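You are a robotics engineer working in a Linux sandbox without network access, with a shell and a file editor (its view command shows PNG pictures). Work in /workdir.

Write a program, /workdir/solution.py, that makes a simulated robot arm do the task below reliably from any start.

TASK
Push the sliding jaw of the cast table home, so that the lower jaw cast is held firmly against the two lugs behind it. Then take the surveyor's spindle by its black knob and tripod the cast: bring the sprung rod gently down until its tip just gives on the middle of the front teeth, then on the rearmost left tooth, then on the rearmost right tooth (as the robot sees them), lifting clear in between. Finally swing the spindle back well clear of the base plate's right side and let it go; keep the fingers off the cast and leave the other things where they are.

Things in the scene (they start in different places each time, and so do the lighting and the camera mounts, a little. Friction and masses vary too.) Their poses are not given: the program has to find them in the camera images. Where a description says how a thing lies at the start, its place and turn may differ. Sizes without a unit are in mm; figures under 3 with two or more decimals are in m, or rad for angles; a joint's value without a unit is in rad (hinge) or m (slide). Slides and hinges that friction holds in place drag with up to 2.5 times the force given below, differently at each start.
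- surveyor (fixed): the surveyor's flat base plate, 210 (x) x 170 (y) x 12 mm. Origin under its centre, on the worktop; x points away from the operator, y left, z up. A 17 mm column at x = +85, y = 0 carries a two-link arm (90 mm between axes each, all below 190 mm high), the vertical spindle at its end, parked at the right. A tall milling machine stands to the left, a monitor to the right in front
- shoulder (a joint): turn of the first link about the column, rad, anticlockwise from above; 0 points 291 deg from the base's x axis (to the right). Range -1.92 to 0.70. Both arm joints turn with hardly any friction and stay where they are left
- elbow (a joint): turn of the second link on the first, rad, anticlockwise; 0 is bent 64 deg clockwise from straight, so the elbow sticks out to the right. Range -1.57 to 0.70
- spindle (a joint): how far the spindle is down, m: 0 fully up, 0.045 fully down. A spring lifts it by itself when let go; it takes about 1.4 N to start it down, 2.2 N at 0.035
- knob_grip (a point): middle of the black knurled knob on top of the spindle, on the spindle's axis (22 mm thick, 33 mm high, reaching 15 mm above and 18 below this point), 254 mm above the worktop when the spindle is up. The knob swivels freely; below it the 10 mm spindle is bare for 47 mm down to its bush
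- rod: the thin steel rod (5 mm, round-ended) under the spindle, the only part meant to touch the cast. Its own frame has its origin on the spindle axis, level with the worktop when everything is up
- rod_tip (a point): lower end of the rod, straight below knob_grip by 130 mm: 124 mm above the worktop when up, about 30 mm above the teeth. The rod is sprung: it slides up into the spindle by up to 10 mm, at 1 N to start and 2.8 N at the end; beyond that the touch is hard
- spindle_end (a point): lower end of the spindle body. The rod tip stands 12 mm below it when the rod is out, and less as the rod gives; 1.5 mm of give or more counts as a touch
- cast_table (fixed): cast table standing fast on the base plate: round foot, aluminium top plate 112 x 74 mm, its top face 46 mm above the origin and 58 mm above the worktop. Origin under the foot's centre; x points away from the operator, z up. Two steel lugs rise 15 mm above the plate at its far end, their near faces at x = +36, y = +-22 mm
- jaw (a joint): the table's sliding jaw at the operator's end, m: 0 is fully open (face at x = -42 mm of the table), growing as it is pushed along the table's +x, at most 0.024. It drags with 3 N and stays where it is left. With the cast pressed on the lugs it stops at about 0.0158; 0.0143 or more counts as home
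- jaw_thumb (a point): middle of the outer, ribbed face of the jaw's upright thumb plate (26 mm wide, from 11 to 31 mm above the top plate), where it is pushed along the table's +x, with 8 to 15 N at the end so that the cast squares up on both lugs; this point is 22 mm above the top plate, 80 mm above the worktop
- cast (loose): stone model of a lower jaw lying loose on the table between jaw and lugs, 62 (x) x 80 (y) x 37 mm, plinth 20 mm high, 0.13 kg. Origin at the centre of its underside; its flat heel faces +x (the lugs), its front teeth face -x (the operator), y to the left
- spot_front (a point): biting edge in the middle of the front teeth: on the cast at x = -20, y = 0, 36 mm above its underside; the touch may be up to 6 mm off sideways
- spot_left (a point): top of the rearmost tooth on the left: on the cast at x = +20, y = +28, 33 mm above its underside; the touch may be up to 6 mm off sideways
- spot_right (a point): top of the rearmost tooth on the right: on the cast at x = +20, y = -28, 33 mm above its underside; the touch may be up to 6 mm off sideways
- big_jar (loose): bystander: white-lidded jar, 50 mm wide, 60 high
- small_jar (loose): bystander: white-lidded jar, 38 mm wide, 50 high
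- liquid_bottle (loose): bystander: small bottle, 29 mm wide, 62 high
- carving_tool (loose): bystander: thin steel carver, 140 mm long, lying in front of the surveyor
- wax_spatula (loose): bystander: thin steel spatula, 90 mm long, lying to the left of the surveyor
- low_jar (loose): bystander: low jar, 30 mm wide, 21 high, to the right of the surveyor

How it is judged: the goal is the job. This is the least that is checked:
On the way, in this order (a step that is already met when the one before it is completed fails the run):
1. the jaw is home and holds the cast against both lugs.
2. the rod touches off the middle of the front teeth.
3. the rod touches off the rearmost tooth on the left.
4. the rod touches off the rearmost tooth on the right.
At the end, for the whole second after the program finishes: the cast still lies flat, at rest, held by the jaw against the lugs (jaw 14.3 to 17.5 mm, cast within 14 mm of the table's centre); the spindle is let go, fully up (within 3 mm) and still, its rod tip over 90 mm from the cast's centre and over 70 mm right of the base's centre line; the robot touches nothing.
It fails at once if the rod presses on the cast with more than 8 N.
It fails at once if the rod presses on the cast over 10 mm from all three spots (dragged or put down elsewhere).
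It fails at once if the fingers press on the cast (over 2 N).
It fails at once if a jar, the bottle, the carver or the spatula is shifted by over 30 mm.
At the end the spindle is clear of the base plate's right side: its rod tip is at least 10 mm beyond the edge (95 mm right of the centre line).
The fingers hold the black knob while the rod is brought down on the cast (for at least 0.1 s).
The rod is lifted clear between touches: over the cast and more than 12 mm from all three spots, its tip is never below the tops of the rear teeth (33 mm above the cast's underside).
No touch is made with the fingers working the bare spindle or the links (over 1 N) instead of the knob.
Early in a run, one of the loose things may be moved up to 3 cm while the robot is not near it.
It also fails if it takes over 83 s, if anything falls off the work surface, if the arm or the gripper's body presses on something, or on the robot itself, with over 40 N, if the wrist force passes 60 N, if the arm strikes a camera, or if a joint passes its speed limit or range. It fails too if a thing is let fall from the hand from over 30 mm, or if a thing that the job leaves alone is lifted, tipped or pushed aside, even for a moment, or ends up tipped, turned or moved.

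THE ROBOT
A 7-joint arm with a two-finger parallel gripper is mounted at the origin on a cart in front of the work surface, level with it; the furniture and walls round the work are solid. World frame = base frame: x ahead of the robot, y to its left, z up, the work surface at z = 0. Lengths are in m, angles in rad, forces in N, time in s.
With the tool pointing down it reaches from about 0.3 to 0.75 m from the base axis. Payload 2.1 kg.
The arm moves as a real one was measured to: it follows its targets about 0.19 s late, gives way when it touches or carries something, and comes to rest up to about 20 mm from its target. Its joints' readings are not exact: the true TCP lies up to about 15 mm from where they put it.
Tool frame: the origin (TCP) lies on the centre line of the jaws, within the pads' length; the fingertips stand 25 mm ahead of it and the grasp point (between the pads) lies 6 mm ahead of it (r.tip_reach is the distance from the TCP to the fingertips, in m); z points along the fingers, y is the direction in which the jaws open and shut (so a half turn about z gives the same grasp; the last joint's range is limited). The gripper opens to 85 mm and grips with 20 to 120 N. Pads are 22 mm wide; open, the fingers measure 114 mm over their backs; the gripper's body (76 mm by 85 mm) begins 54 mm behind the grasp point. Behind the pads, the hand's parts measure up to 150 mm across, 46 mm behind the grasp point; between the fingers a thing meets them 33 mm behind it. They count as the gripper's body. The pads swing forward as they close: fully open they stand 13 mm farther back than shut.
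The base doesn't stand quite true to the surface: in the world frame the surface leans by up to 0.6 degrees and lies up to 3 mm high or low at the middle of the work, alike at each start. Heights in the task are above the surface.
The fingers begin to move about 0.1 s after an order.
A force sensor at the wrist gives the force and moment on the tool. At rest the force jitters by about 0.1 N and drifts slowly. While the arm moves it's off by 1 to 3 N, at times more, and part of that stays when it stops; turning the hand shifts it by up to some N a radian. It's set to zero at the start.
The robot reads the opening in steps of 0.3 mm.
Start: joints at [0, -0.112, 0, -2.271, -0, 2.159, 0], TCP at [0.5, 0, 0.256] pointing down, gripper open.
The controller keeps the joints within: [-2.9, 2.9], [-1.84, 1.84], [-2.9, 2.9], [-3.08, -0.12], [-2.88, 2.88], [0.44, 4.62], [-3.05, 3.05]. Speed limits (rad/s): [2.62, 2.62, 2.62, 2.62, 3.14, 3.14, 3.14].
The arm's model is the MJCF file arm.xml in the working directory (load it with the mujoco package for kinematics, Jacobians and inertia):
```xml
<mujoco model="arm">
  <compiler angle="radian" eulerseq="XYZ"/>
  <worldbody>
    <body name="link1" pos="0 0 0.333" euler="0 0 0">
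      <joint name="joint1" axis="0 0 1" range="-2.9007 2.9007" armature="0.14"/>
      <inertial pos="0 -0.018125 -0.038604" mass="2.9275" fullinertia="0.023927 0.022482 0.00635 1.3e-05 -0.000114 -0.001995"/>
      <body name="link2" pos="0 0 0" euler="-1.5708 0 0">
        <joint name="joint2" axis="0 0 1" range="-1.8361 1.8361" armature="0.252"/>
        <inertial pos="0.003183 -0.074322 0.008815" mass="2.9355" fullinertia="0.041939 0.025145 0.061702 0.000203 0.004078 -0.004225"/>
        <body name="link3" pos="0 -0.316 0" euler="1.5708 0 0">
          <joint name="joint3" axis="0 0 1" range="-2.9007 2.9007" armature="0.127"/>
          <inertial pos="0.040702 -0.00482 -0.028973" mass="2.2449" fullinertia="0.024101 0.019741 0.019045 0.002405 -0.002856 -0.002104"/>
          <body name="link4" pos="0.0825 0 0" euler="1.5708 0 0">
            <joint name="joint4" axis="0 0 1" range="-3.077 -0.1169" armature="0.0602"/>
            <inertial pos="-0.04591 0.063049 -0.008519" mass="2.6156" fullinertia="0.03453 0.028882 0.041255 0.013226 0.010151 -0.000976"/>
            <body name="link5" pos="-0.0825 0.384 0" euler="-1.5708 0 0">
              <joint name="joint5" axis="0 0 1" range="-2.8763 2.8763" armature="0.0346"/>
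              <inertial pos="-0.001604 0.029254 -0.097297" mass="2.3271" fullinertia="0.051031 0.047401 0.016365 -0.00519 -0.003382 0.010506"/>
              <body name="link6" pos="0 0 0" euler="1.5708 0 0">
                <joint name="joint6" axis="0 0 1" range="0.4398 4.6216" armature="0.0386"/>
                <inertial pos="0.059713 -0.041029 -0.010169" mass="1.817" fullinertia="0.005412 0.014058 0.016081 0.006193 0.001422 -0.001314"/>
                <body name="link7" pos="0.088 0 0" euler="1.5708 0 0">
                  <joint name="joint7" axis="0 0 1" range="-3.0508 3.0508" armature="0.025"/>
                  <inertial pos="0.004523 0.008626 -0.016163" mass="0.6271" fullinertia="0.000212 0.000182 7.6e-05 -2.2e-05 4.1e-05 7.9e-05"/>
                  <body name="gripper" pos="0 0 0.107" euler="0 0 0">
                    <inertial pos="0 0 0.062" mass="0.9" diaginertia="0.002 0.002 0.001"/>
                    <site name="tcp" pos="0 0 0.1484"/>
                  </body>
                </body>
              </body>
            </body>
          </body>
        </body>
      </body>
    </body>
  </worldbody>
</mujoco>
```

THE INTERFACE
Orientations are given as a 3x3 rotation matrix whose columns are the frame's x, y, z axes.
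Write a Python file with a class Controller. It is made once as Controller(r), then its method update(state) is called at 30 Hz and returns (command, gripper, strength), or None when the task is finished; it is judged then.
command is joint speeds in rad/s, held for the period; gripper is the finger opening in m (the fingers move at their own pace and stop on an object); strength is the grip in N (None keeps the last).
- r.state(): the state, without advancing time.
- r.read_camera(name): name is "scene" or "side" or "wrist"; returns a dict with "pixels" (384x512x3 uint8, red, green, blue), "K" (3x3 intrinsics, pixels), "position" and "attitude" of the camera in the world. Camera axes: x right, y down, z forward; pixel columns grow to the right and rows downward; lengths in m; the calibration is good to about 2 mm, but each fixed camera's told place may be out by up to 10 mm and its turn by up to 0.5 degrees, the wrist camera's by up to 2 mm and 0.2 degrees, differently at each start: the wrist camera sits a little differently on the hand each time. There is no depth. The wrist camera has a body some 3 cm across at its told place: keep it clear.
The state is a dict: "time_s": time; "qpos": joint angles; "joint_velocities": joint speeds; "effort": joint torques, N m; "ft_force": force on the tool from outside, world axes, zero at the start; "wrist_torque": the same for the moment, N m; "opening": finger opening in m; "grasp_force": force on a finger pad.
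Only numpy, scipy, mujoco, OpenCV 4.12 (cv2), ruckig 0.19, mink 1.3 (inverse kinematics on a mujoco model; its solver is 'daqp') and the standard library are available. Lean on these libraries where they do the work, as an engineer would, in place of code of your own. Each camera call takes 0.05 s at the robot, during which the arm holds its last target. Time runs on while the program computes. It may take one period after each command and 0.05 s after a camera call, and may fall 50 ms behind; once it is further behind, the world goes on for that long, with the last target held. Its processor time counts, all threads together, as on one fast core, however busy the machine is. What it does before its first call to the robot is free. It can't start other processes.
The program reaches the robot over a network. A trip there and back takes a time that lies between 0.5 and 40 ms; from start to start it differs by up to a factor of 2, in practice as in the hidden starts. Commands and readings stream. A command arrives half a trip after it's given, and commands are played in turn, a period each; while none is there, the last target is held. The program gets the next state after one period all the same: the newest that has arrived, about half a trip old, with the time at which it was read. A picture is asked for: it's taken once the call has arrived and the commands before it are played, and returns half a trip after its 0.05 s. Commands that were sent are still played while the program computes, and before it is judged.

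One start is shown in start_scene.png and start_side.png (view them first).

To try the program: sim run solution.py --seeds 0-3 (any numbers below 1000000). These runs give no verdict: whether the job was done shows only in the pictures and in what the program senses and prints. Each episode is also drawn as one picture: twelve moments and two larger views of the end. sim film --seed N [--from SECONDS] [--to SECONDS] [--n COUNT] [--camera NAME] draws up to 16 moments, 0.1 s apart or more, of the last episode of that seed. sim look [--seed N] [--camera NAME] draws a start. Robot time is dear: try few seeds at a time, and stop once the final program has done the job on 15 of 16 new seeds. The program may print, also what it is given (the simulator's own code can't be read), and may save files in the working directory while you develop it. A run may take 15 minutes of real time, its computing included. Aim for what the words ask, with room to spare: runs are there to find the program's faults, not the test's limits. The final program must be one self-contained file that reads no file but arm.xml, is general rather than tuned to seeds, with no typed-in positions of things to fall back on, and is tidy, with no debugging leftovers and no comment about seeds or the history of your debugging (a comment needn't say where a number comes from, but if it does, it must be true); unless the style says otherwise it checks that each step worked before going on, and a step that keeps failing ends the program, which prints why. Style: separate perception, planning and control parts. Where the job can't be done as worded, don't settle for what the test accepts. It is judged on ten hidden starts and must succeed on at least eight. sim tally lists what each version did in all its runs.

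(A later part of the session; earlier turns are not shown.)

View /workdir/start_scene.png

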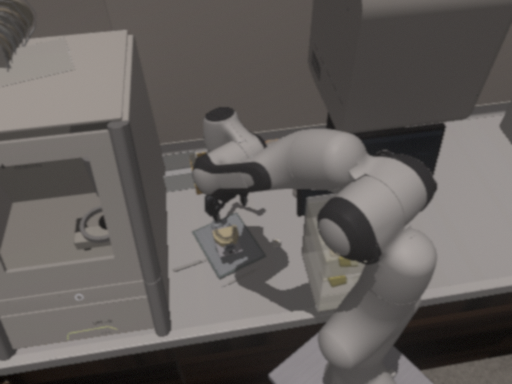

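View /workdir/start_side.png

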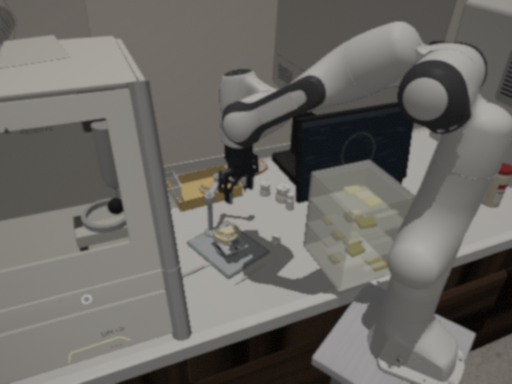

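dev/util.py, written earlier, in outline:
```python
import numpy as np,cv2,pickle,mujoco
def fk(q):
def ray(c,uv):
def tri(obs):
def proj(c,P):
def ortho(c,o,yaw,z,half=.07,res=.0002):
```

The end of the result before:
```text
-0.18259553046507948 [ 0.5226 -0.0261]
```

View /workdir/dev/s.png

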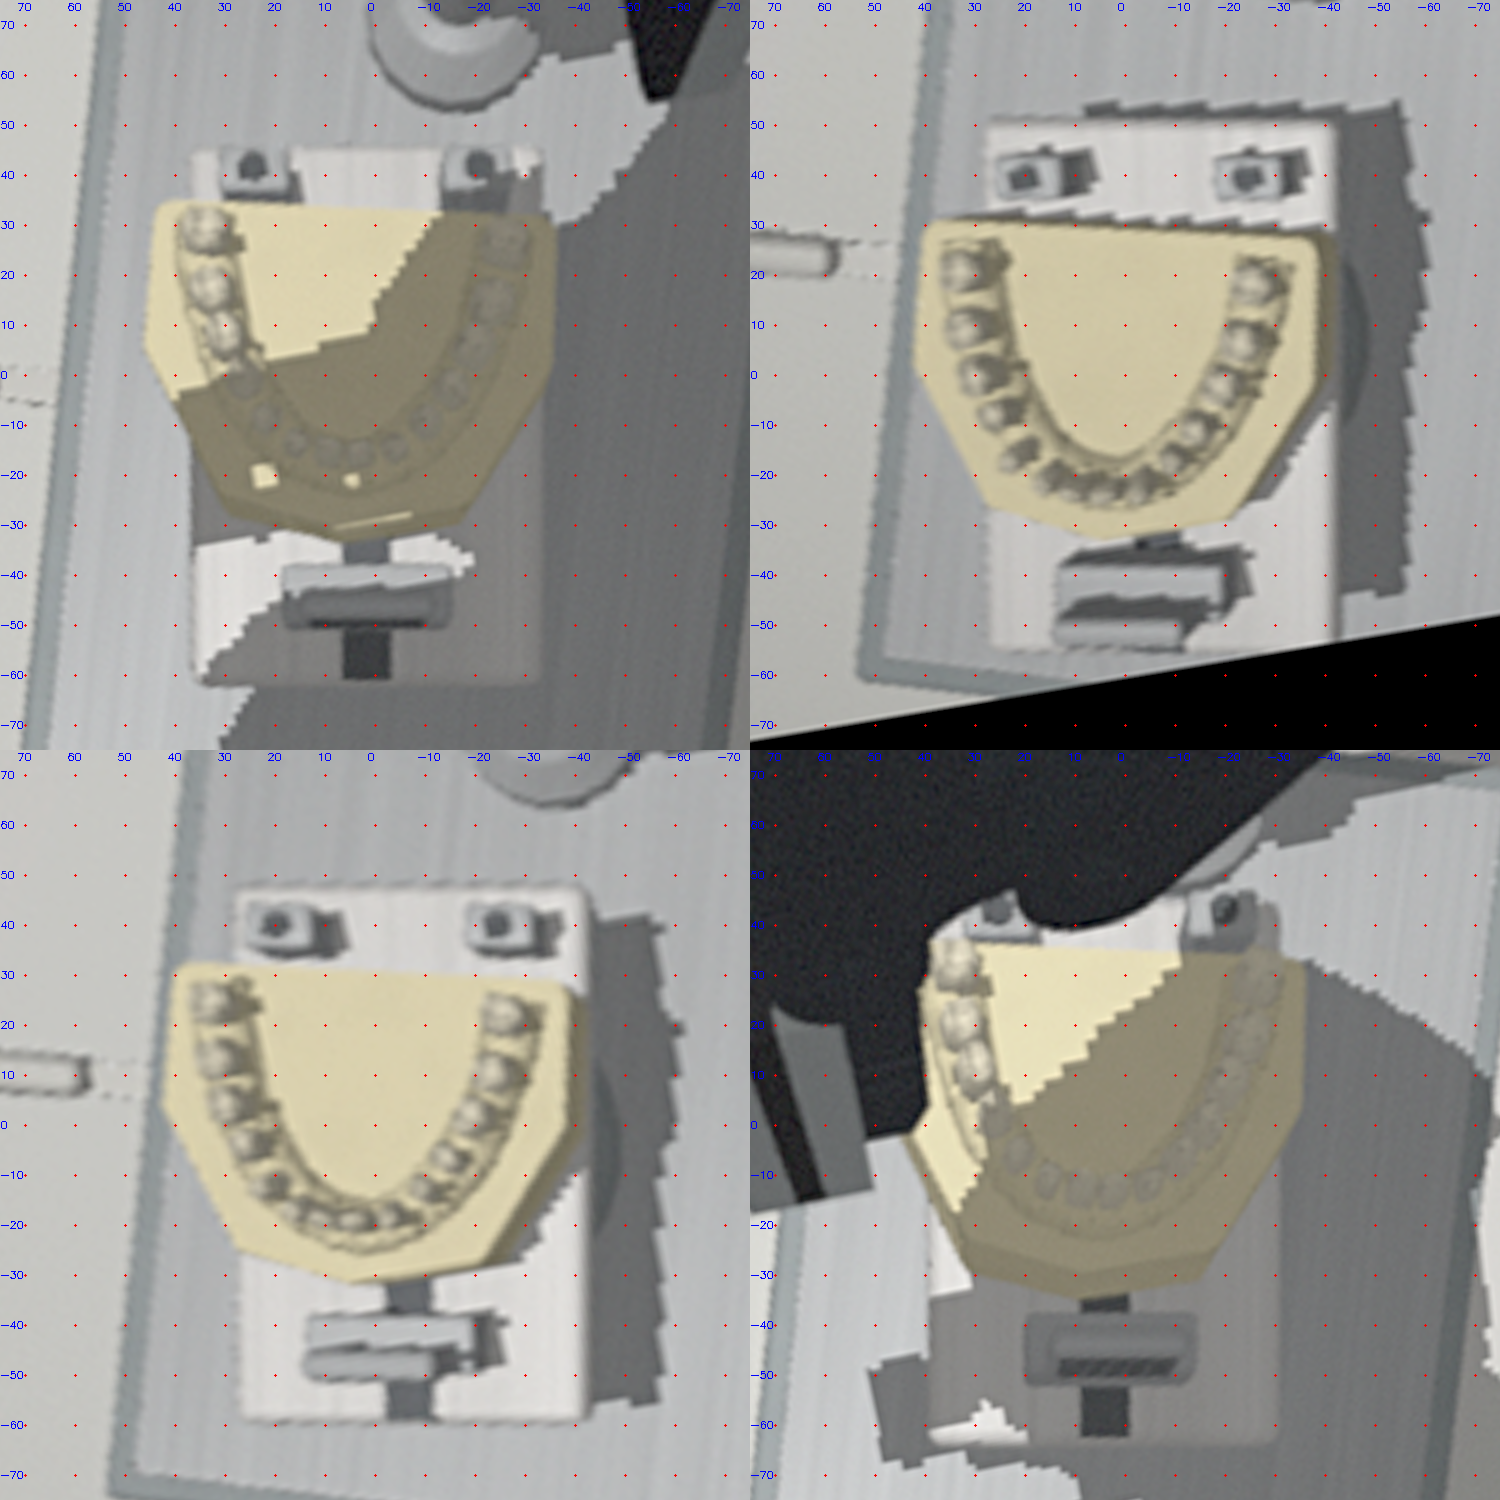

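```bash
cd /workdir/dev; cat > fitcast.py <<'E'
from util import *
from scipy.optimize import least_squares
from scipy.ndimage import map_coordinates
def yellow(c):
    p=c['pixels'].astype('f4')+4
    return np.log((p[...,0]+p[...,1])/2/p[...,2])
def poly(s):
    h=[(31,s[0]),(s[1],40),(s[2],s[3])]
    return np.array(h+[(s[4],0)]+[(x,-y) for x,y in h[::-1]])*1e-3
def W(pose,P):
    c,s=np.cos(pose[3]),np.sin(pose[3]); return P@np.array([[c,s,0],[-s,c,0],[0,0,1]])+pose[:3]
def samples(c,pose,s,top=None):
    V=poly(s);A=V;B=np.roll(V,-1,0);u=np.linspace(.12,.88,12)
    n=np.c_[(B-A)[:,1],-(B-A)[:,0]];n/=np.linalg.norm(n,axis=1)[:,None]
    if top is None:
        cs,sn=np.cos(pose[3]),np.sin(pose[3]);cl=np.array([[cs,sn],[-sn,cs]])@(c['position']-pose[:3])[:2]
        top=((cl-A)*n).sum(1)<0
    P=(A[:,None]+(B-A)[:,None]*u[:,None]).reshape(-1,2);z=np.repeat(top*.02,12)
    return np.c_[P,z],np.repeat(np.c_[n,n[:,0]*0],12,0),top
def match(c,pose,s,rng):
    P,N,top=samples(c,pose,s);uv=proj(c,W(pose,P));T=np.cross([0,0,1],N);t=proj(c,W(pose,P+T*1e-3))-uv;t/=np.linalg.norm(t,axis=1)[:,None]
    n=np.c_[t[:,1],-t[:,0]];n*=np.sign(((proj(c,W(pose,P+N*1e-3))-uv)*n).sum(1))[:,None]
    k=np.arange(-rng,rng+.1,.25);Y=cv2.GaussianBlur(yellow(c),(0,0),.8);q=uv[:,None]+n[:,None]*k[:,None]
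    g=-np.gradient(map_coordinates(Y,[q[...,1],q[...,0]],order=3),axis=1)*4;i=g.argmax(1)
    return uv+n*k[i][:,None],n,top,g.max(1)>.05
if __name__=='__main__':
  log,pics=pickle.load(open('data/p1_0.pkl','rb'))
  w=[c for n,c,st in pics if n=='wrist'][:6]
  poses=np.array([[.523,-.025,.053,-.23]]*6);s=np.array([38,2,-26,24,-31.])
  for rng in (7,4,2,2):
    M=[match(c,p,s,rng) for c,p in zip(w,poses)]
    def f(x):
        return np.hstack([((proj(c,W(p,samples(c,p,x[:5],m_[2])[0]))-m_[0])*m_[1]).sum(1)*m_[3] for c,p,m_ in zip(w,x[5:].reshape(-1,4),M)])
    r=least_squares(f,np.r_[s,poses.ravel()],loss='cauchy',f_scale=.4,x_scale='jac');s=r.x[:5];poses=r.x[5:].reshape(-1,4)
  print(s,np.median(abs(r.fun)));print(np.c_[poses,[c['position'] for c in w]])
  cv2.imwrite('s.png',np.vstack([np.hstack([cv2.cvtColor(np.clip(yellow(c)*400+60,0,255).astype('u1'),8) for c in w[i:i+3]]) for i in (0,3)]))
E
python fitcast.py
```

View /workdir/dev/s.png

```text
[ 39.1144   2.7167 -25.195   24.1879 -30.6733] 0.037659433801219555
[[ 0.5224 -0.0207  0.0621 -0.2279  0.4359 -0.0054  0.3703]
 [ 0.5235 -0.0236  0.0617 -0.2321  0.4386 -0.0054  0.4718]
 [ 0.522  -0.0247  0.0604 -0.2341  0.5147 -0.0826  0.4742]
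 [ 0.5214 -0.0251  0.0584 -0.2324  0.5543 -0.1429  0.4754]
 [ 0.5216 -0.0256  0.0595 -0.2289  0.4609 -0.1274  0.4783]
 [ 0.5236 -0.0228  0.0615 -0.2329  0.4425  0.021   0.448 ]]
```

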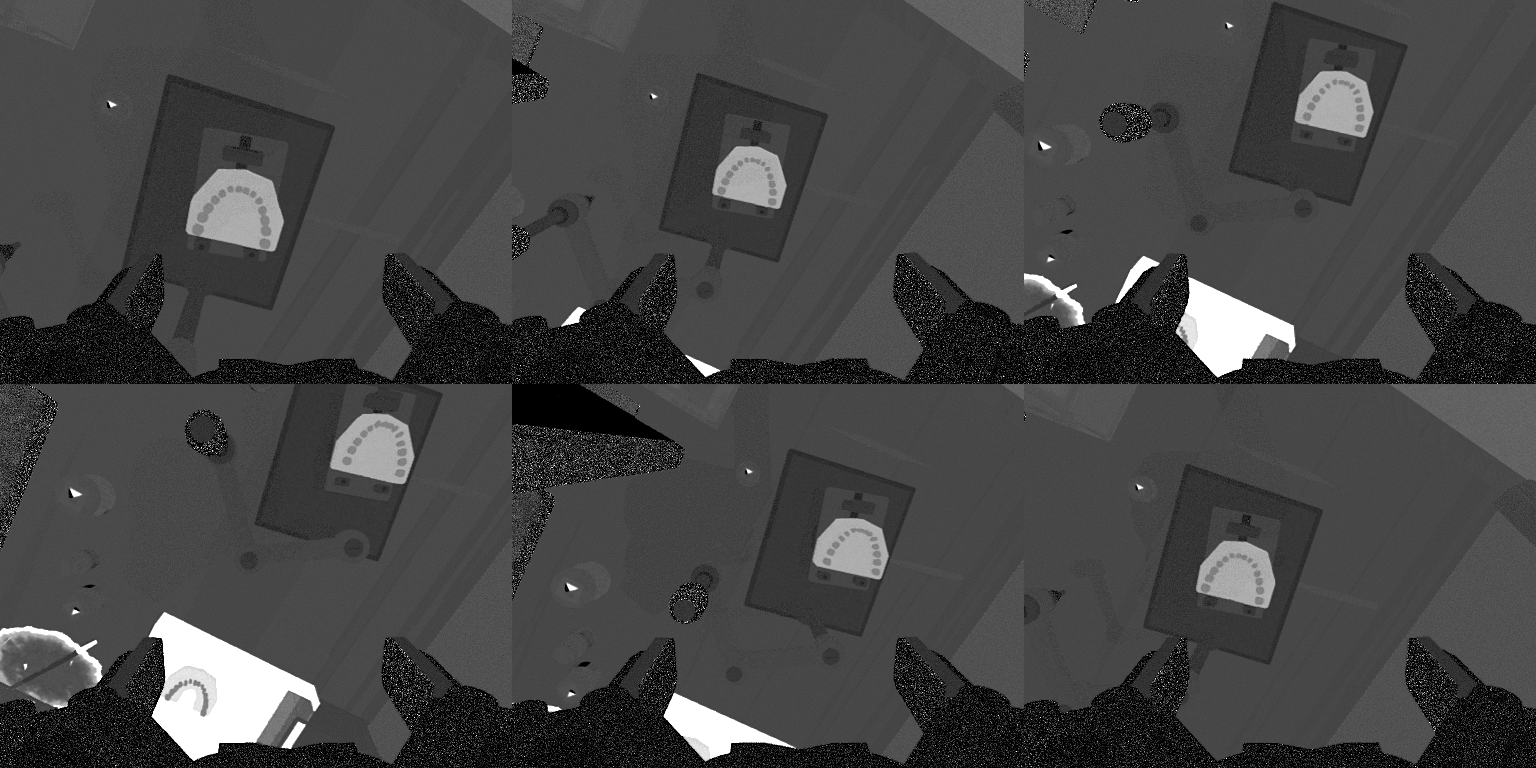

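```bash
cd /workdir/dev; cat > fitfric.py <<'E'
from util import *
import sys
from scipy.signal import savgol_filter
log,pics=pickle.load(open(sys.argv[1],'rb'))[:2]
t=np.array([s['time_s'] for s,q in log]);QC=np.array([q for s,q in log]);V=np.array([s['joint_velocities'] for s,q in log]);Acc=savgol_filter(V,5,2,deriv=1,delta=1/30,axis=0)
Kq=np.diag([40,30,50,25,35,25,10.]);Kx=np.diag([400,400,400,15,15,15.])
for lag in (2,2.25,2.5,3):
  A=[];b=[];TT=[]
  for i,(s,qc) in enumerate(log):
    qc=np.array([np.interp(i-lag,np.arange(len(t)),QC[:,k]) for k in range(7)])
    d.qpos[:]=s['qpos'];d.qvel[:]=0;mujoco.mj_forward(m,d);J=np.zeros((6,7));mujoco.mj_jacSite(m,d,J[:3],J[3:],0)
    J[:3]+=np.cross(J[3:].T,-.1484*d.site_xmat[0].reshape(3,3)[:,2]).T
    M=np.zeros((7,7));mujoco.mj_fullM(m,M,d.qM) if hasattr(d,'qM') else mujoco.mj_fullM(m,d,M)
    e=qc-s['qpos'];v=V[i];P=J[:3].T@J[:3];R=J[3:].T@J[3:]
    tau=(Kq+J.T@Kx@J)@e-M@Acc[i]; ok=abs(v)>.008
    A.append(np.c_[np.diag(v),P@v,R@v,np.diag(np.sign(v)),np.eye(7)][ok]);b.append(tau[ok])
  A=np.vstack(A);b=np.hstack(b);x=np.linalg.lstsq(A,b,rcond=None)[0];print(lag,np.std(A@x-b).round(3),'D',x[:9].round(2),'f',x[9:16].round(2),'b',x[16:].round(2))
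E
python fitfric.py data/p1_0.pkl; python -c "import mujoco;print(mujoco.__version__)"
```

```text
3.10.0
Traceback (most recent call last):
  File "/workdir/dev/fitfric.py", line 13, in <module>
    M=np.zeros((7,7));mujoco.mj_fullM(m,M,d.qM) if hasattr(d,'qM') else mujoco.mj_fullM(m,d,M)
                      ~~~~~~~~~~~~~~~^^^^^^^^^^
TypeError: mj_fullM(): incompatible function arguments. The following argument types are supported:
    1. (m: mujoco._structs.MjModel, d: mujoco._structs.MjData, dst: typing.Annotated[numpy.typing.NDArray[numpy.float64], "[m, n]", "flags.writeable", "flags.c_contiguous"]) -> None

Invoked with: <mujoco._structs.MjModel object at 0x7f8f9b78b070>, array([[0., 0., 0., 0., 0., 0., 0.],
       [0., 0., 0., 0., 0., 0., 0.],
       [0., 0., 0., 0., 0., 0., 0.],
       [0., 0., 0., 0., 0., 0., 0.],
       [0., 0., 0., 0., 0., 0., 0.],
       [0., 0., 0., 0., 0., 0., 0.],
       [0., 0., 0., 0., 0., 0., 0.]]), array([ 1.3859,  2.1972, -0.0128,  1.428 , -0.0142,  1.2534,  1.1964, -0.0175, -0.9556, -0.0166,  0.0677,  0.0169,  0.0065, -0.0056,  0.0094,  0.1046,  0.0029,  0.187 ,
       -0.0024, -0.1286, -0.0023,  0.0261,  0.0002,  0.0008, -0.0006, -0.0026, -0.0011, -0.0026])
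```

```bash
cd /workdir/dev; sed -i "s/mujoco.mj_fullM(m,M,d.qM) if hasattr(d,'qM') else //" fitfric.py; python fitfric.py data/p1_0.pkl
```

```text
2 0.06 D [ 4.14  6.87  4.88  5.36  2.89  1.9   0.92 35.96  3.04] f [0.79 1.08 0.69 0.88 0.71 0.78 0.44] b [ 0.07 -0.7   0.09  0.14  0.07 -0.13  0.09]
2.25 0.067 D [ 3.81  6.69  4.42  5.16  2.64  1.7   0.83 33.06  2.83] f [0.79 1.07 0.68 0.88 0.71 0.77 0.44] b [ 0.06 -0.69  0.09  0.14  0.07 -0.13  0.09]
2.5 0.085 D [ 3.49  6.51  3.97  4.97  2.38  1.51  0.75 30.16  2.61] f [0.78 1.06 0.67 0.87 0.71 0.77 0.44] b [ 0.06 -0.69  0.09  0.14  0.07 -0.13  0.09]
3 0.136 D [ 2.83  6.14  3.07  4.58  1.87  1.13  0.59 24.36  2.17] f [0.76 1.04 0.66 0.86 0.7  0.77 0.44] b [ 0.05 -0.68  0.09  0.13  0.07 -0.13  0.09]
```

```bash
cd /workdir/dev; cat > ctl.py <<'E'
from collections import deque
import numpy as np, mujoco, mink, ruckig
from scipy.spatial.transform import Rotation
DT=1/30
class Arm:
    JOINT_STIFFNESS = np.diag([40., 30, 50, 25, 35, 25, 10])
    FLANGE_STIFFNESS = np.diag([400., 400, 400, 15, 15, 15])
    JOINT_DAMPING = np.diag([4., 6, 5, 5, 3, 2, 1])
    FLANGE_DAMPING = np.diag([37., 37, 37, 2, 2, 2])
    FRICTION = np.array([.79, 1.08, .69, .88, .71, .78, .44])
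    DELAY=2; KV=4; V0=.004; FF=.85; KI=2.5; KP=.5
    def __init__(s,q):
        s.model=mujoco.MjModel.from_xml_path('/workdir/arm.xml'); s.data=mujoco.MjData(s.model)
        s.cfg=mink.Configuration(s.model); s.cfg.update(q)
        s.task=mink.FrameTask('tcp','site',1.,.3)
        s.target=q.copy(); s.past=deque([q.copy()]*(s.DELAY+1),maxlen=s.DELAY+1); s.speed=np.zeros(7); s.trim=np.zeros(7); s.drive=np.zeros(7)
    def fk(s,q):
        s.data.qpos[:]=q; mujoco.mj_kinematics(s.model,s.data); return s.data.site_xpos[0].copy(), s.data.site_xmat[0].reshape(3,3).copy()
    def step(s,q,p,R):
        s.task.set_target(mink.SE3.from_rotation_and_translation(mink.SO3.from_matrix(R),p))
        v=mink.solve_ik(s.cfg,[s.task],DT,'daqp',damping=1e-6); s.cfg.integrate_inplace(v,DT); ref=s.cfg.q
        err=s.past[0]-q; s.past.append(ref)
        s.data.qpos[:]=ref; mujoco.mj_forward(s.model,s.data); J=np.zeros((6,7)); mujoco.mj_jacBody(s.model,s.data,J[:3],J[3:],s.model.body('gripper').id)
        K=s.JOINT_STIFFNESS+J.T@s.FLANGE_STIFFNESS@J; D=s.JOINT_DAMPING+J.T@s.FLANGE_DAMPING@J
        Ma=np.zeros(7); mujoco.mj_mulM(s.model,s.data,Ma,(v-s.speed)/DT); s.speed=v
        s.trim+=s.KI*DT*K@err
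        s.drive+=.5*(np.clip((v+s.KV*err)/s.V0,-1,1)-s.drive)
        tgt=ref+s.KP*err+np.linalg.solve(K,D@v+Ma+s.FF*s.FRICTION*s.drive+s.trim)
        cmd=np.clip((tgt-s.target)/DT,-1.5,1.5); s.target+=cmd*DT; return cmd
E
cat > lsim.py <<'E'
from util import *
from ctl import *
def run(fs=1,delay=2,seed=0,**kw):
    for k,v in kw.items(): setattr(Arm,k,v)
    m=mujoco.MjModel.from_xml_path('/workdir/arm.xml'); m.opt.gravity[:]=0; m.opt.timestep=1/600; m.opt.integrator=3; m.dof_frictionloss[:]=Arm.FRICTION*fs; m.dof_solimp[:,:2]=.9999;m.dof_solref[:,0]=.004
    d=mujoco.MjData(m); q0=np.array([0,-.112,0,-2.271,0,2.159,0]); d.qpos[:]=q0; mujoco.mj_forward(m,d)
    a=Arm(q0); p,R=a.fk(q0); path=[];ends=[]
    for dp,T in (([0,0,.1],1.2),([.05,-.15,0],1.5),([0,0,-.1],1.5),([-.03,.14,0],1.8),([.002,-.001,0],.3),([0,0,-.03],1.2),([0,0,.03],.8),([.04,.03,0],1),([-.002,0,0],.3),([0,0,-.03],1.2)):
        u=np.arange(1,int(T*30)+1)/int(T*30);u=u**3*(10-15*u+6*u*u);path+=list(p+np.outer(u,dp));p=path[-1];path+=[p]*24;ends.append(len(path)-1)
    tq=[q0]*10;E=[];A=[];J=np.zeros((6,7))
    for i,p in enumerate(path):
        q=d.qpos.copy();pm,Rm=a.fk(q);E.append(pm-path[max(i-3,0)]);A.append(Rotation.from_matrix(Rm@R.T).as_rotvec())
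        tq.append(tq[-1]+a.step(q,p,R)*DT)
        for k in range(20):
            qt=np.array([np.interp(9-delay+(k/20),np.arange(11),[x[j] for x in tq[-11:]]) for j in range(7)]) if k%4==0 else qt
            mujoco.mj_jacBody(m,d,J[:3],J[3:],8)
            d.qfrc_applied[:]=(a.JOINT_STIFFNESS+J.T@a.FLANGE_STIFFNESS@J)@(qt-d.qpos)-(a.JOINT_DAMPING+J.T@a.FLANGE_DAMPING@J)@d.qvel+[0,.7,0,-.14,0,.13,0]
            mujoco.mj_step(m,d)
    E=np.array(E)*1e3;A=np.degrees(A);ends=np.array(ends);n=np.linalg.norm(E,axis=1)
    print(fs,delay,kw,'max %.1f rms %.2f  at+.3s %.2f end %.2f ang %.2f'%(n[30:].max(),np.sqrt((n**2).mean()),n[ends-15].max(),n[ends].max(),abs(A[60:]).max()));return E,A
if __name__=='__main__':
  for kw in (dict(FF=.85,V0=.004,KI=2.5,KP=.5),dict(FF=.85,V0=.008,KI=2.5,KP=.5),dict(FF=.7,V0=.008,KI=2.,KP=.5),dict(FF=.85,V0=.008,KI=1.,KP=.5),dict(FF=.85,V0=.008,KI=1.5,KP=0)):
    for fs,dl in ((1,2),(.75,2.5),(1.3,1.5)): r=run(fs,dl,**kw)
  E,A=run(1,2,FF=.85,V0=.008,KI=2,KP=.5);plot(np.arange(len(E))/30,[('e',E),('a',A)],'s.png')
E
python lsim.py
```

View /workdir/dev/s.png

```text
1 2 {'FF': 0.85, 'V0': 0.004, 'KI': 2.5, 'KP': 0.5} max 3.6 rms 1.01  at+.3s 0.91 end 0.63 ang 0.22
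0.75 2.5 {'FF': 0.85, 'V0': 0.004, 'KI': 2.5, 'KP': 0.5} max 2.9 rms 1.17  at+.3s 1.36 end 1.51 ang 0.15
1.3 1.5 {'FF': 0.85, 'V0': 0.004, 'KI': 2.5, 'KP': 0.5} max 4.4 rms 1.51  at+.3s 2.06 end 1.72 ang 0.54
1 2 {'FF': 0.85, 'V0': 0.008, 'KI': 2.5, 'KP': 0.5} max 3.7 rms 1.14  at+.3s 1.01 end 0.95 ang 0.26
0.75 2.5 {'FF': 0.85, 'V0': 0.008, 'KI': 2.5, 'KP': 0.5} max 2.8 rms 1.16  at+.3s 1.90 end 1.32 ang 0.28
1.3 1.5 {'FF': 0.85, 'V0': 0.008, 'KI': 2.5, 'KP': 0.5} max 5.2 rms 1.53  at+.3s 2.06 end 1.79 ang 0.55
1 2 {'FF': 0.7, 'V0': 0.008, 'KI': 2.0, 'KP': 0.5} max 4.4 rms 1.43  at+.3s 2.04 end 0.99 ang 0.38
0.75 2.5 {'FF': 0.7, 'V0': 0.008, 'KI': 2.0, 'KP': 0.5} max 3.5 rms 1.25  at+.3s 1.52 end 0.81 ang 0.28
1.3 1.5 {'FF': 0.7, 'V0': 0.008, 'KI': 2.0, 'KP': 0.5} max 5.5 rms 1.72  at+.3s 1.91 end 1.91 ang 0.76
1 2 {'FF': 0.85, 'V0': 0.008, 'KI': 1.0, 'KP': 0.5} max 2.9 rms 1.11  at+.3s 1.26 end 1.04 ang 0.21
0.75 2.5 {'FF': 0.85, 'V0': 0.008, 'KI': 1.0, 'KP': 0.5} max 2.6 rms 1.17  at+.3s 1.33 end 1.12 ang 0.23
1.3 1.5 {'FF': 0.85, 'V0': 0.008, 'KI': 1.0, 'KP': 0.5} max 4.2 rms 1.49  at+.3s 1.97 end 1.79 ang 0.57
1 2 {'FF': 0.85, 'V0': 0.008, 'KI': 1.5, 'KP': 0} max 4.4 rms 1.35  at+.3s 1.61 end 1.00 ang 0.26
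0.75 2.5 {'FF': 0.85, 'V0': 0.008, 'KI': 1.5, 'KP': 0} max 2.9 rms 1.39  at+.3s 1.12 end 0.84 ang 0.22
1.3 1.5 {'FF': 0.85, 'V0': 0.008, 'KI': 1.5, 'KP': 0} max 5.5 rms 1.90  at+.3s 1.91 end 1.74 ang 0.79
1 2 {'FF': 0.85, 'V0': 0.008, 'KI': 2, 'KP': 0.5} max 3.6 rms 1.10  at+.3s 1.15 end 0.90 ang 0.23
```

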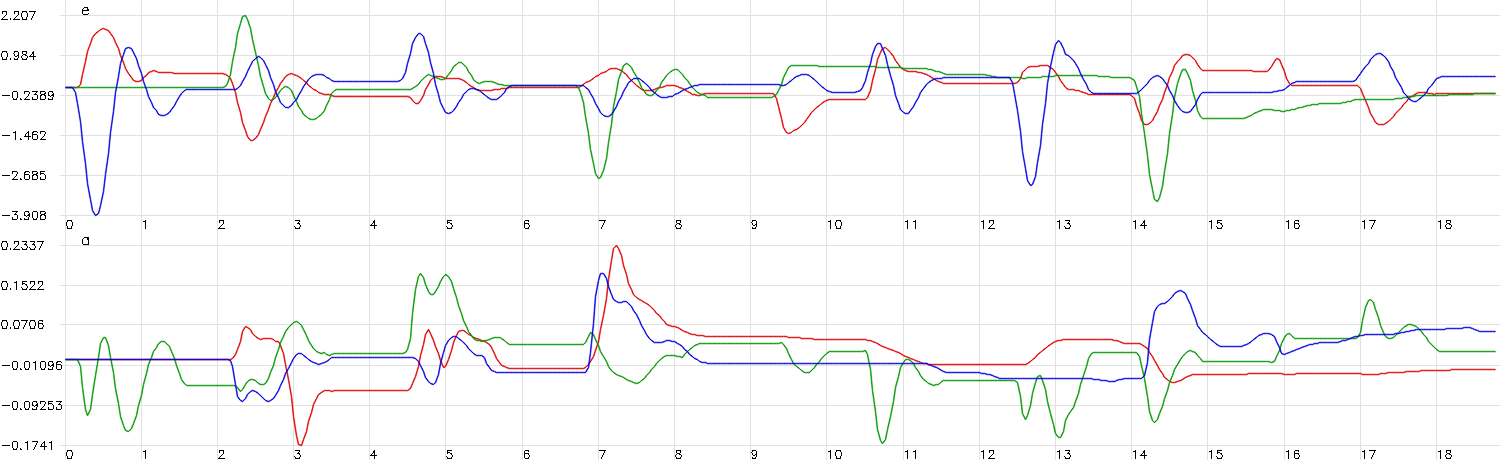

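```bash
cd /workdir/dev; python - <<'E'
from util import *
log,pics=pickle.load(open('data/p1_0.pkl','rb'))
w=[c for n,c,st in pics if n=='wrist']
ims=[]
for i,z0 in ((0,.0621),(7,.062)):
 for z in (0,.013):
    o=np.array([.5225,-.024]) if i==0 else np.array([.523,-.022]);yaw=-.185
    im=ortho(w[i],o,yaw,z0+z,.075);im=((im/255.)**.7*255).astype('u1')
    for k in range(-70,71,10):
        p=375-k*5
        for q in range(25,750,50): cv2.circle(im,(p,q),1,(0,0,255),-1)
        cv2.putText(im,str(k),(p-8,10),0,.35,(255,0,0));cv2.putText(im,str(k),(0,p+3),0,.35,(255,0,0))
    ims.append(im)
cv2.imwrite('s.png',np.vstack([np.hstack(ims[:2]),np.hstack(ims[2:])]))
E
cd ..; for i in $(seq 14 43); do sim look --seed $i --camera wrist; done | tail -1
```

View /workdir/dev/s.png

```text
picture: /workdir/pics/look_45.png
```

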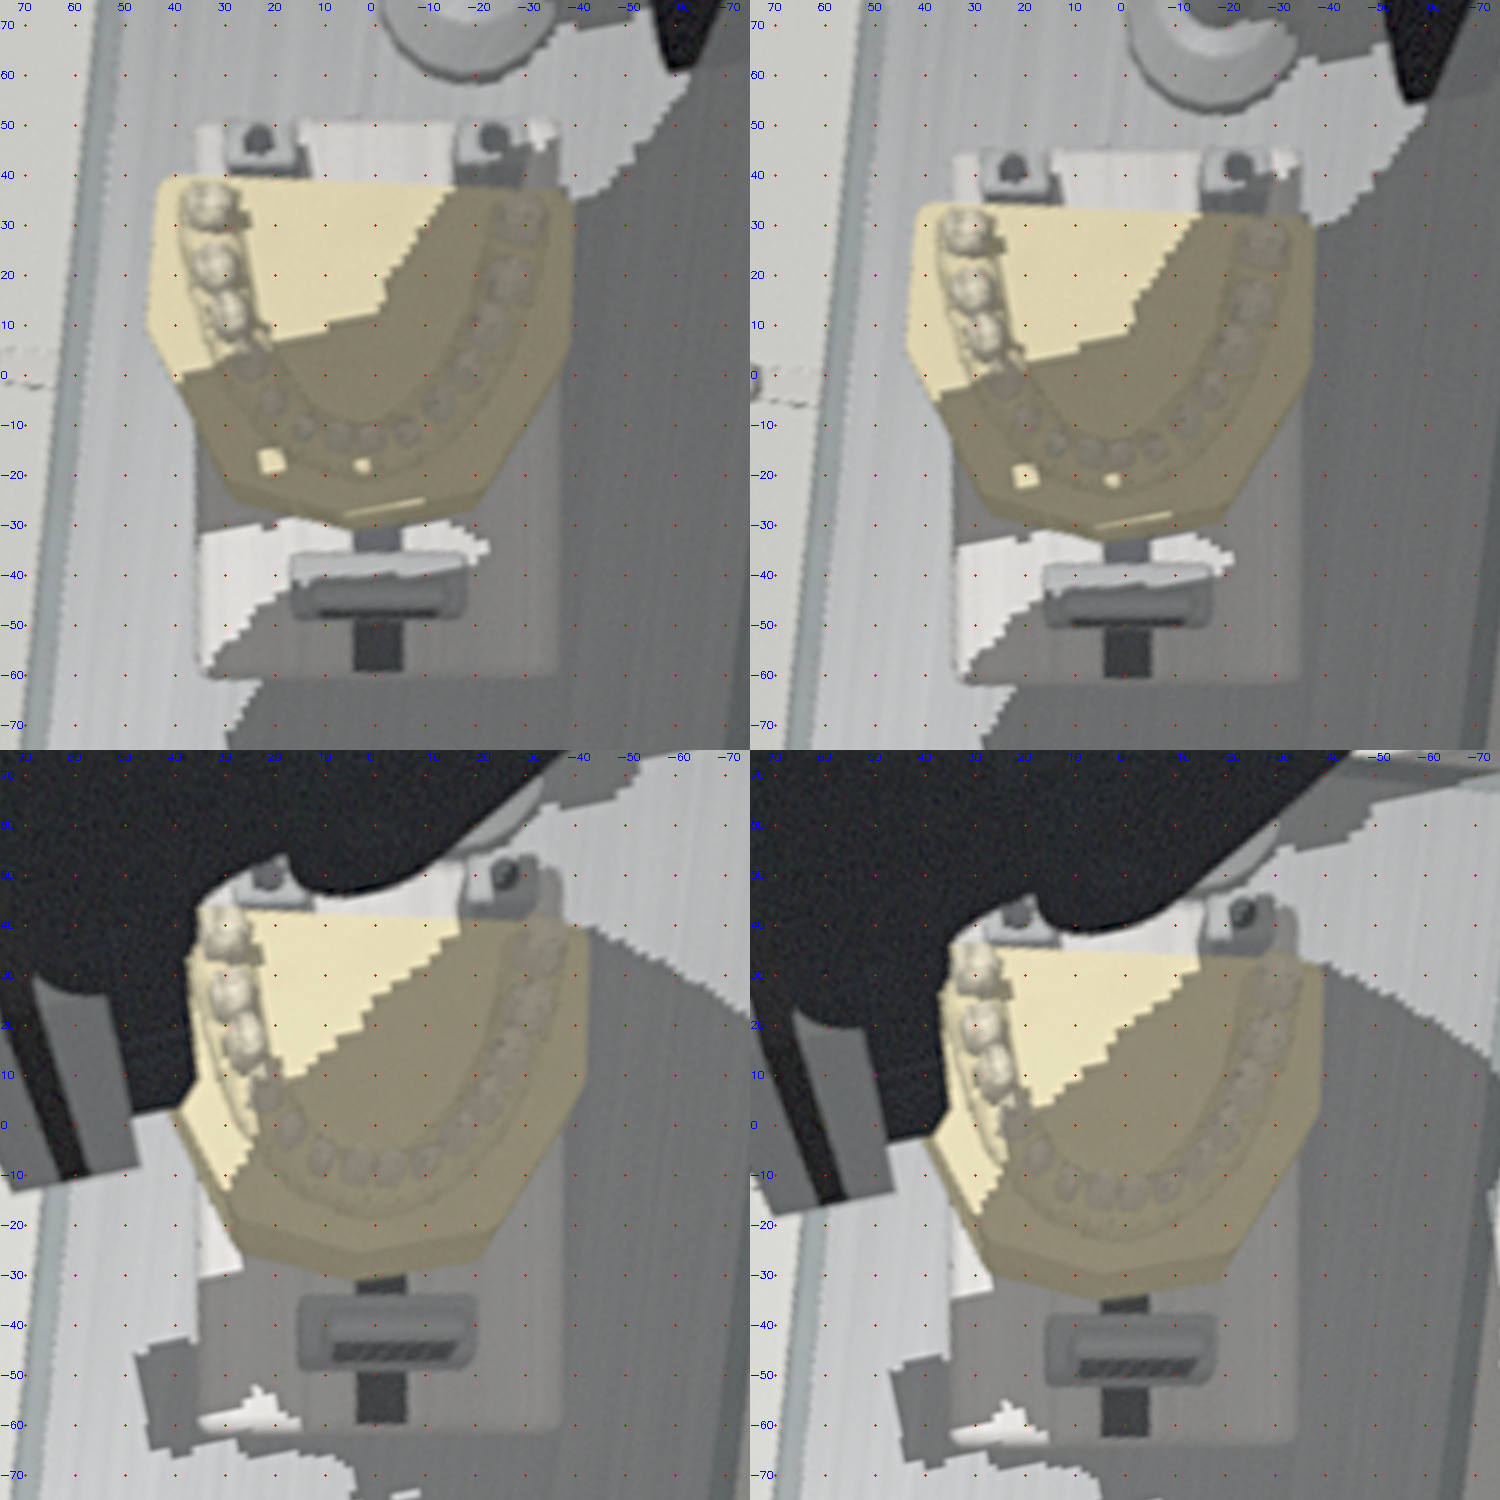

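```bash
cd /workdir/dev; cat > perc.py <<'E'
from dataclasses import dataclass, replace
import cv2, numpy as np
from scipy.ndimage import map_coordinates
from scipy.optimize import least_squares
from scipy.spatial.transform import Rotation
MM=1e-3
UP=np.array([0,0,1.])
class StepFailed(Exception): pass
PLATE_TOP=12*MM; TABLE_TOP=58*MM; PLINTH_HEIGHT=20*MM
PLINTH=MM*np.array([(31,39.1),(2.7,40),(-25.2,24.2),(-30.7,0),(-25.2,-24.2),(2.7,-40),(31,-39.1)])
def turn(yaw):
    c, s = np.cos(yaw), np.sin(yaw)
    return np.array([[c, -s, 0], [s, c, 0], [0, 0, 1]])
@dataclass
class Pose:
    origin: np.ndarray
    yaw: float = 0.0
    def to_world(self, points): return np.asarray(points) @ turn(self.yaw).T + self.origin
    def to_local(self, points): return (np.asarray(points) - self.origin) @ turn(self.yaw)
class View:
    def __init__(self, shot):
        self.K, self.position, self.attitude = shot["K"], shot["position"], shot["attitude"]
        rgb = shot["pixels"].astype(np.float32)
        self.grey = cv2.GaussianBlur(rgb.mean(axis=2), (0, 0), 0.7)
        self.tone = np.log(self.grey + 8)
        yellow = np.log((rgb[..., 0] + rgb[..., 1] + 8) / (2 * rgb[..., 2] + 8))
        lit = self.grey > 30
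        self.yellow = cv2.GaussianBlur((yellow - np.median(yellow[lit])) * lit, (0, 0), 0.8)
    def project(self, points):
        p = (points - self.position) @ self.attitude @ self.K.T
        return p[..., :2] / p[..., 2:]
    def at_height(self, pixel, z):
        ray = self.attitude @ np.linalg.solve(self.K, [*pixel, 1])
        return self.position + ray * (z - self.position[2]) / ray[2]
def sample(image, pixels):
    return map_coordinates(image, [pixels[..., 1], pixels[..., 0]], order=1, mode="nearest")

# An outline is an N x 2 x 3 array of edge points and normals; the normals point to the darker side.
def polyline(corners, z, step):
    parts = []
    for a, b in zip(corners[:-1], corners[1:]):
        a, b = np.array([*a, z]), np.array([*b, z])
        length = np.linalg.norm(b - a)
        u = np.linspace(0.1, 0.9, max(2, round(length / step)))[:, None]
        parts.append(np.stack(np.broadcast_arrays(a + u * (b - a), np.cross(b - a, UP) / length), axis=1))
    return np.concatenate(parts)
def circle(centre, radius, count):
    a = np.linspace(0, 2 * np.pi, count, endpoint=False)
    normals = np.c_[np.cos(a), np.sin(a), np.zeros(count)]
    return np.stack([centre + radius * normals, normals], axis=1)
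def flipped(outline): return outline * [[1], [-1]]
def silhouette(corners, height, step, eye):
    outline = polyline([*corners, corners[0]], 0, step)
    hidden_wall = np.sum((eye - outline[:, 0]) * outline[:, 1], axis=1) < 0
    outline[hidden_wall, 0, 2] = height
    return outline
def rectangle(hx, hy): return [(hx, -hy), (hx, hy), (-hx, hy), (-hx, -hy)]
def image_edges(view, pose, outline):
    points, normals = outline[:, 0], outline[:, 1]
    pixels = view.project(pose.to_world(points))
    along = view.project(pose.to_world(points + MM * np.cross(UP, normals))) - pixels
    across = np.c_[-along[:, 1], along[:, 0]]
    return pixels, across / np.linalg.norm(across, axis=1, keepdims=True)
def search(view, image, guess, outline, span, yaw_span, step, cap):
    offsets = np.arange(-span, span + step / 2, step)
    shifts = np.stack(np.meshgrid(offsets, offsets, [0]), axis=-1).reshape(-1, 3)
    yaw_step = step / np.linalg.norm(outline[:, 0, :2], axis=1).max()
    smooth = cv2.GaussianBlur(image, (0, 0), 1.0)
    slope = np.dstack(np.gradient(smooth)[::-1])
    best = (-np.inf, guess)
    for yaw in guess.yaw + np.arange(-yaw_span, yaw_span + yaw_step / 2, yaw_step):
        pose = Pose(guess.origin, yaw)
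        _, across = image_edges(view, pose, outline)
        pixels = view.project(pose.to_world(outline[:, 0]) + shifts[:, None]).astype(np.float32)
        seen = cv2.remap(slope, pixels, None, cv2.INTER_LINEAR)
        score = np.clip(-np.einsum("snk,nk->sn", seen, across), -cap / 2, cap).mean(axis=1) / cap
        if score.max() > best[0]:
            best = (score.max(), Pose(guess.origin + shifts[score.argmax()], yaw))
    return best[1]
def refine(view, image, pose, outline, free, min_step, reaches=(4, 2, 1.5)):
    state = np.r_[pose.origin, pose.yaw]
    free = ["xyzt".index(axis) for axis in free]
    def posed(values):
        state[free] = values
        return Pose(state[:3].copy(), state[3])
    for reach in reaches:
        pixels, across = image_edges(view, pose, outline)
        k = np.arange(-reach, reach + 0.01, 0.1)
        line = pixels[:, None] + k[:, None] * across[:, None]
        drop = sample(image, line - 0.7*across[:, None]) - sample(image, line + 0.7*across[:, None])
        found = line[np.arange(len(line)), drop.argmax(axis=1)]
        strong = drop.max(axis=1) > min_step
        def misses(values):
            return np.sum((view.project(posed(values).to_world(outline[:, 0])) - found) * across, axis=1) * strong
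        fit = least_squares(misses, state[free], loss="cauchy", f_scale=reach / 4, x_scale="jac", max_nfev=12)
        pose = posed(fit.x)
    return pose, np.mean(strong & (np.abs(fit.fun) < 0.8))
def cast_outline(view,pose): return silhouette(PLINTH, PLINTH_HEIGHT, 2.5*MM, pose.to_local(view.position))
def find_cast(view):
    mask = cv2.morphologyEx(np.uint8(view.yellow > 0.2), cv2.MORPH_CLOSE, np.ones((5, 5)))
    _, _, stats, centres = cv2.connectedComponentsWithStats(mask)
    fits = []
    for area, centre in zip(stats[1:, cv2.CC_STAT_AREA], centres[1:]):
        middle = view.at_height(centre, TABLE_TOP + PLINTH_HEIGHT)
        size = area * ((view.position[2] - middle[2]) / view.K[0, 0]) ** 2 / cv2.contourArea(np.float32(PLINTH))
        if 0.4 < size < 2:
            guess = Pose(middle - PLINTH_HEIGHT * UP)
            pose = search(view, view.yellow, guess, cast_outline(view,guess)[::2], 18 * MM, 0.7, 2 * MM, 0.04)
            fits.append(refine(view, view.yellow, pose, cast_outline(view,pose), "xyzt", 0.06))
    return max(fits, key=lambda f:f[1])
def table_outline():
    plate = [polyline(MM*np.array(c), 0, 3*MM) for c in ([(-32,36.5),(-60.5,36.5),(-60.5,-36.5),(-32,-36.5)], [(51,-36.5),(51,36.5)])]
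    slot = polyline(MM*np.array([(-54,-5),(-60,-5),(-60,5),(-54,5)]), 0, 1*MM)
    screws = [flipped(circle(MM*np.array([40.5,y,15]), 2.7*MM, 16)) for y in (-22,22)]
    return np.concatenate(plate+[slot]+screws)
def find_table(view,cast):
    o=table_outline()
    pose=search(view,view.tone,cast,o,12*MM,.25,1.2*MM,.05)
    return refine(view,view.tone,pose,o,'xyt',.05,(2,1.5))
def base_outline(view,pose):
    r=rectangle(101*MM,81*MM)
    return np.concatenate([flipped(silhouette(rectangle(105*MM,85*MM),PLATE_TOP,10*MM,pose.to_local(view.position))),polyline(r+r[:1],PLATE_TOP,10*MM)])
def find_base(view,cast):
    guess=Pose(cast.origin-TABLE_TOP*UP,cast.yaw);o=base_outline(view,guess)
    pose=search(view,view.tone,guess,o,40*MM,.5,2.5*MM,.04)
    return refine(view,view.tone,pose,o,'xyt',.05,(3,2))
E
cat > tl.py <<'E'
from util import *
from perc import *
import time
log,pics=pickle.load(open('data/p1_0.pkl','rb'));c0=pics[0][1];ims=[]
for s,i in enumerate([1,2]+list(range(4,46))):
    im=cv2.imread(f'../pics/look_{i}.png');v=View(dict(c0,pixels=im[:,:,::-1]));t=time.time()
    c,qc=find_cast(v);tb,qt=find_table(v,c);b,qb=find_base(v,c)
    print(s,'%.2f q %.2f %.2f %.2f'%(time.time()-t,qc,qt,qb),'base',(b.origin*1e3).round(),np.degrees(b.yaw).round(),'tab',(b.to_local(tb.origin)*1e3).round()[:2],np.degrees(tb.yaw-b.yaw).round(),'cast',(tb.to_local(c.origin)*1e3).round(1)[:2],np.degrees(c.yaw-tb.yaw).round(),'knob',(b.to_world([.056,-.15,0])*1e3).round()[:2])
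    im=cv2.resize(im,None,fx=1,fy=1)
    for p,o,col in ((c,cast_outline(v,c),(0,0,255)),(tb,table_outline(),(0,255,0)),(b,base_outline(v,b),(255,0,0))):
        for u in v.project(p.to_world(o[:,0])): cv2.circle(im,tuple(np.round(u).astype(int)),0,col,-1)
    cv2.putText(im,str(s),(90,50),0,.7,(0,0,255));ims.append(im[30:340,80:380])
ims+= [ims[0]*0]*4
for k in (0,1):cv2.imwrite('sz'[k]+'.png',np.vstack([np.hstack(ims[i:i+6]) for i in range(24*k,24*k+24,6)]))
E
python tl.py
```

View /workdir/dev/s.png

```text
0 1.59 q 1.00 0.68 0.39 base [535. -39.   4.] -17.0 tab [-16.  11.] 6.0 cast [-0.7  3.5] -3.0 knob [ 546. -199.]
1 1.53 q 1.00 0.55 0.43 base [547. -40.   5.] 2.0 tab [-25.  -9.] 10.0 cast [ 1.  -0.3] -2.0 knob [ 607. -188.]
2 1.44 q 0.97 0.64 0.47 base [583. -51.   5.] -15.0 tab [-20.   7.] -13.0 cast [-2.2  1.1] -2.0 knob [ 597. -210.]
3 1.32 q 0.98 0.56 0.36 base [530. -54.   5.] -4.0 tab [-27.  -2.] -10.0 cast [-0.  -3.1] 1.0 knob [ 575. -208.]
4 1.34 q 1.00 0.58 0.46 base [504. -25.   0.] -15.0 tab [-19.  -3.] -9.0 cast [0.6 0.2] 0.0 knob [ 519. -185.]
5 1.52 q 1.00 0.53 0.44 base [506.   3.   1.] -10.0 tab [-29.  -1.] -13.0 cast [-3.2  3.9] -2.0 knob [ 533. -154.]
Traceback (most recent call last):
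  File "/workdir/dev/tl.py", line 7, in <module>
    c,qc=find_cast(v);tb,qt=find_table(v,c);b,qb=find_base(v,c)
         ~~~~~~~~~^^^
  File "/workdir/dev/perc.py", line 110, in find_cast
    return max(fits, key=lambda f:f[1])
ValueError: max() iterable argument is empty
```

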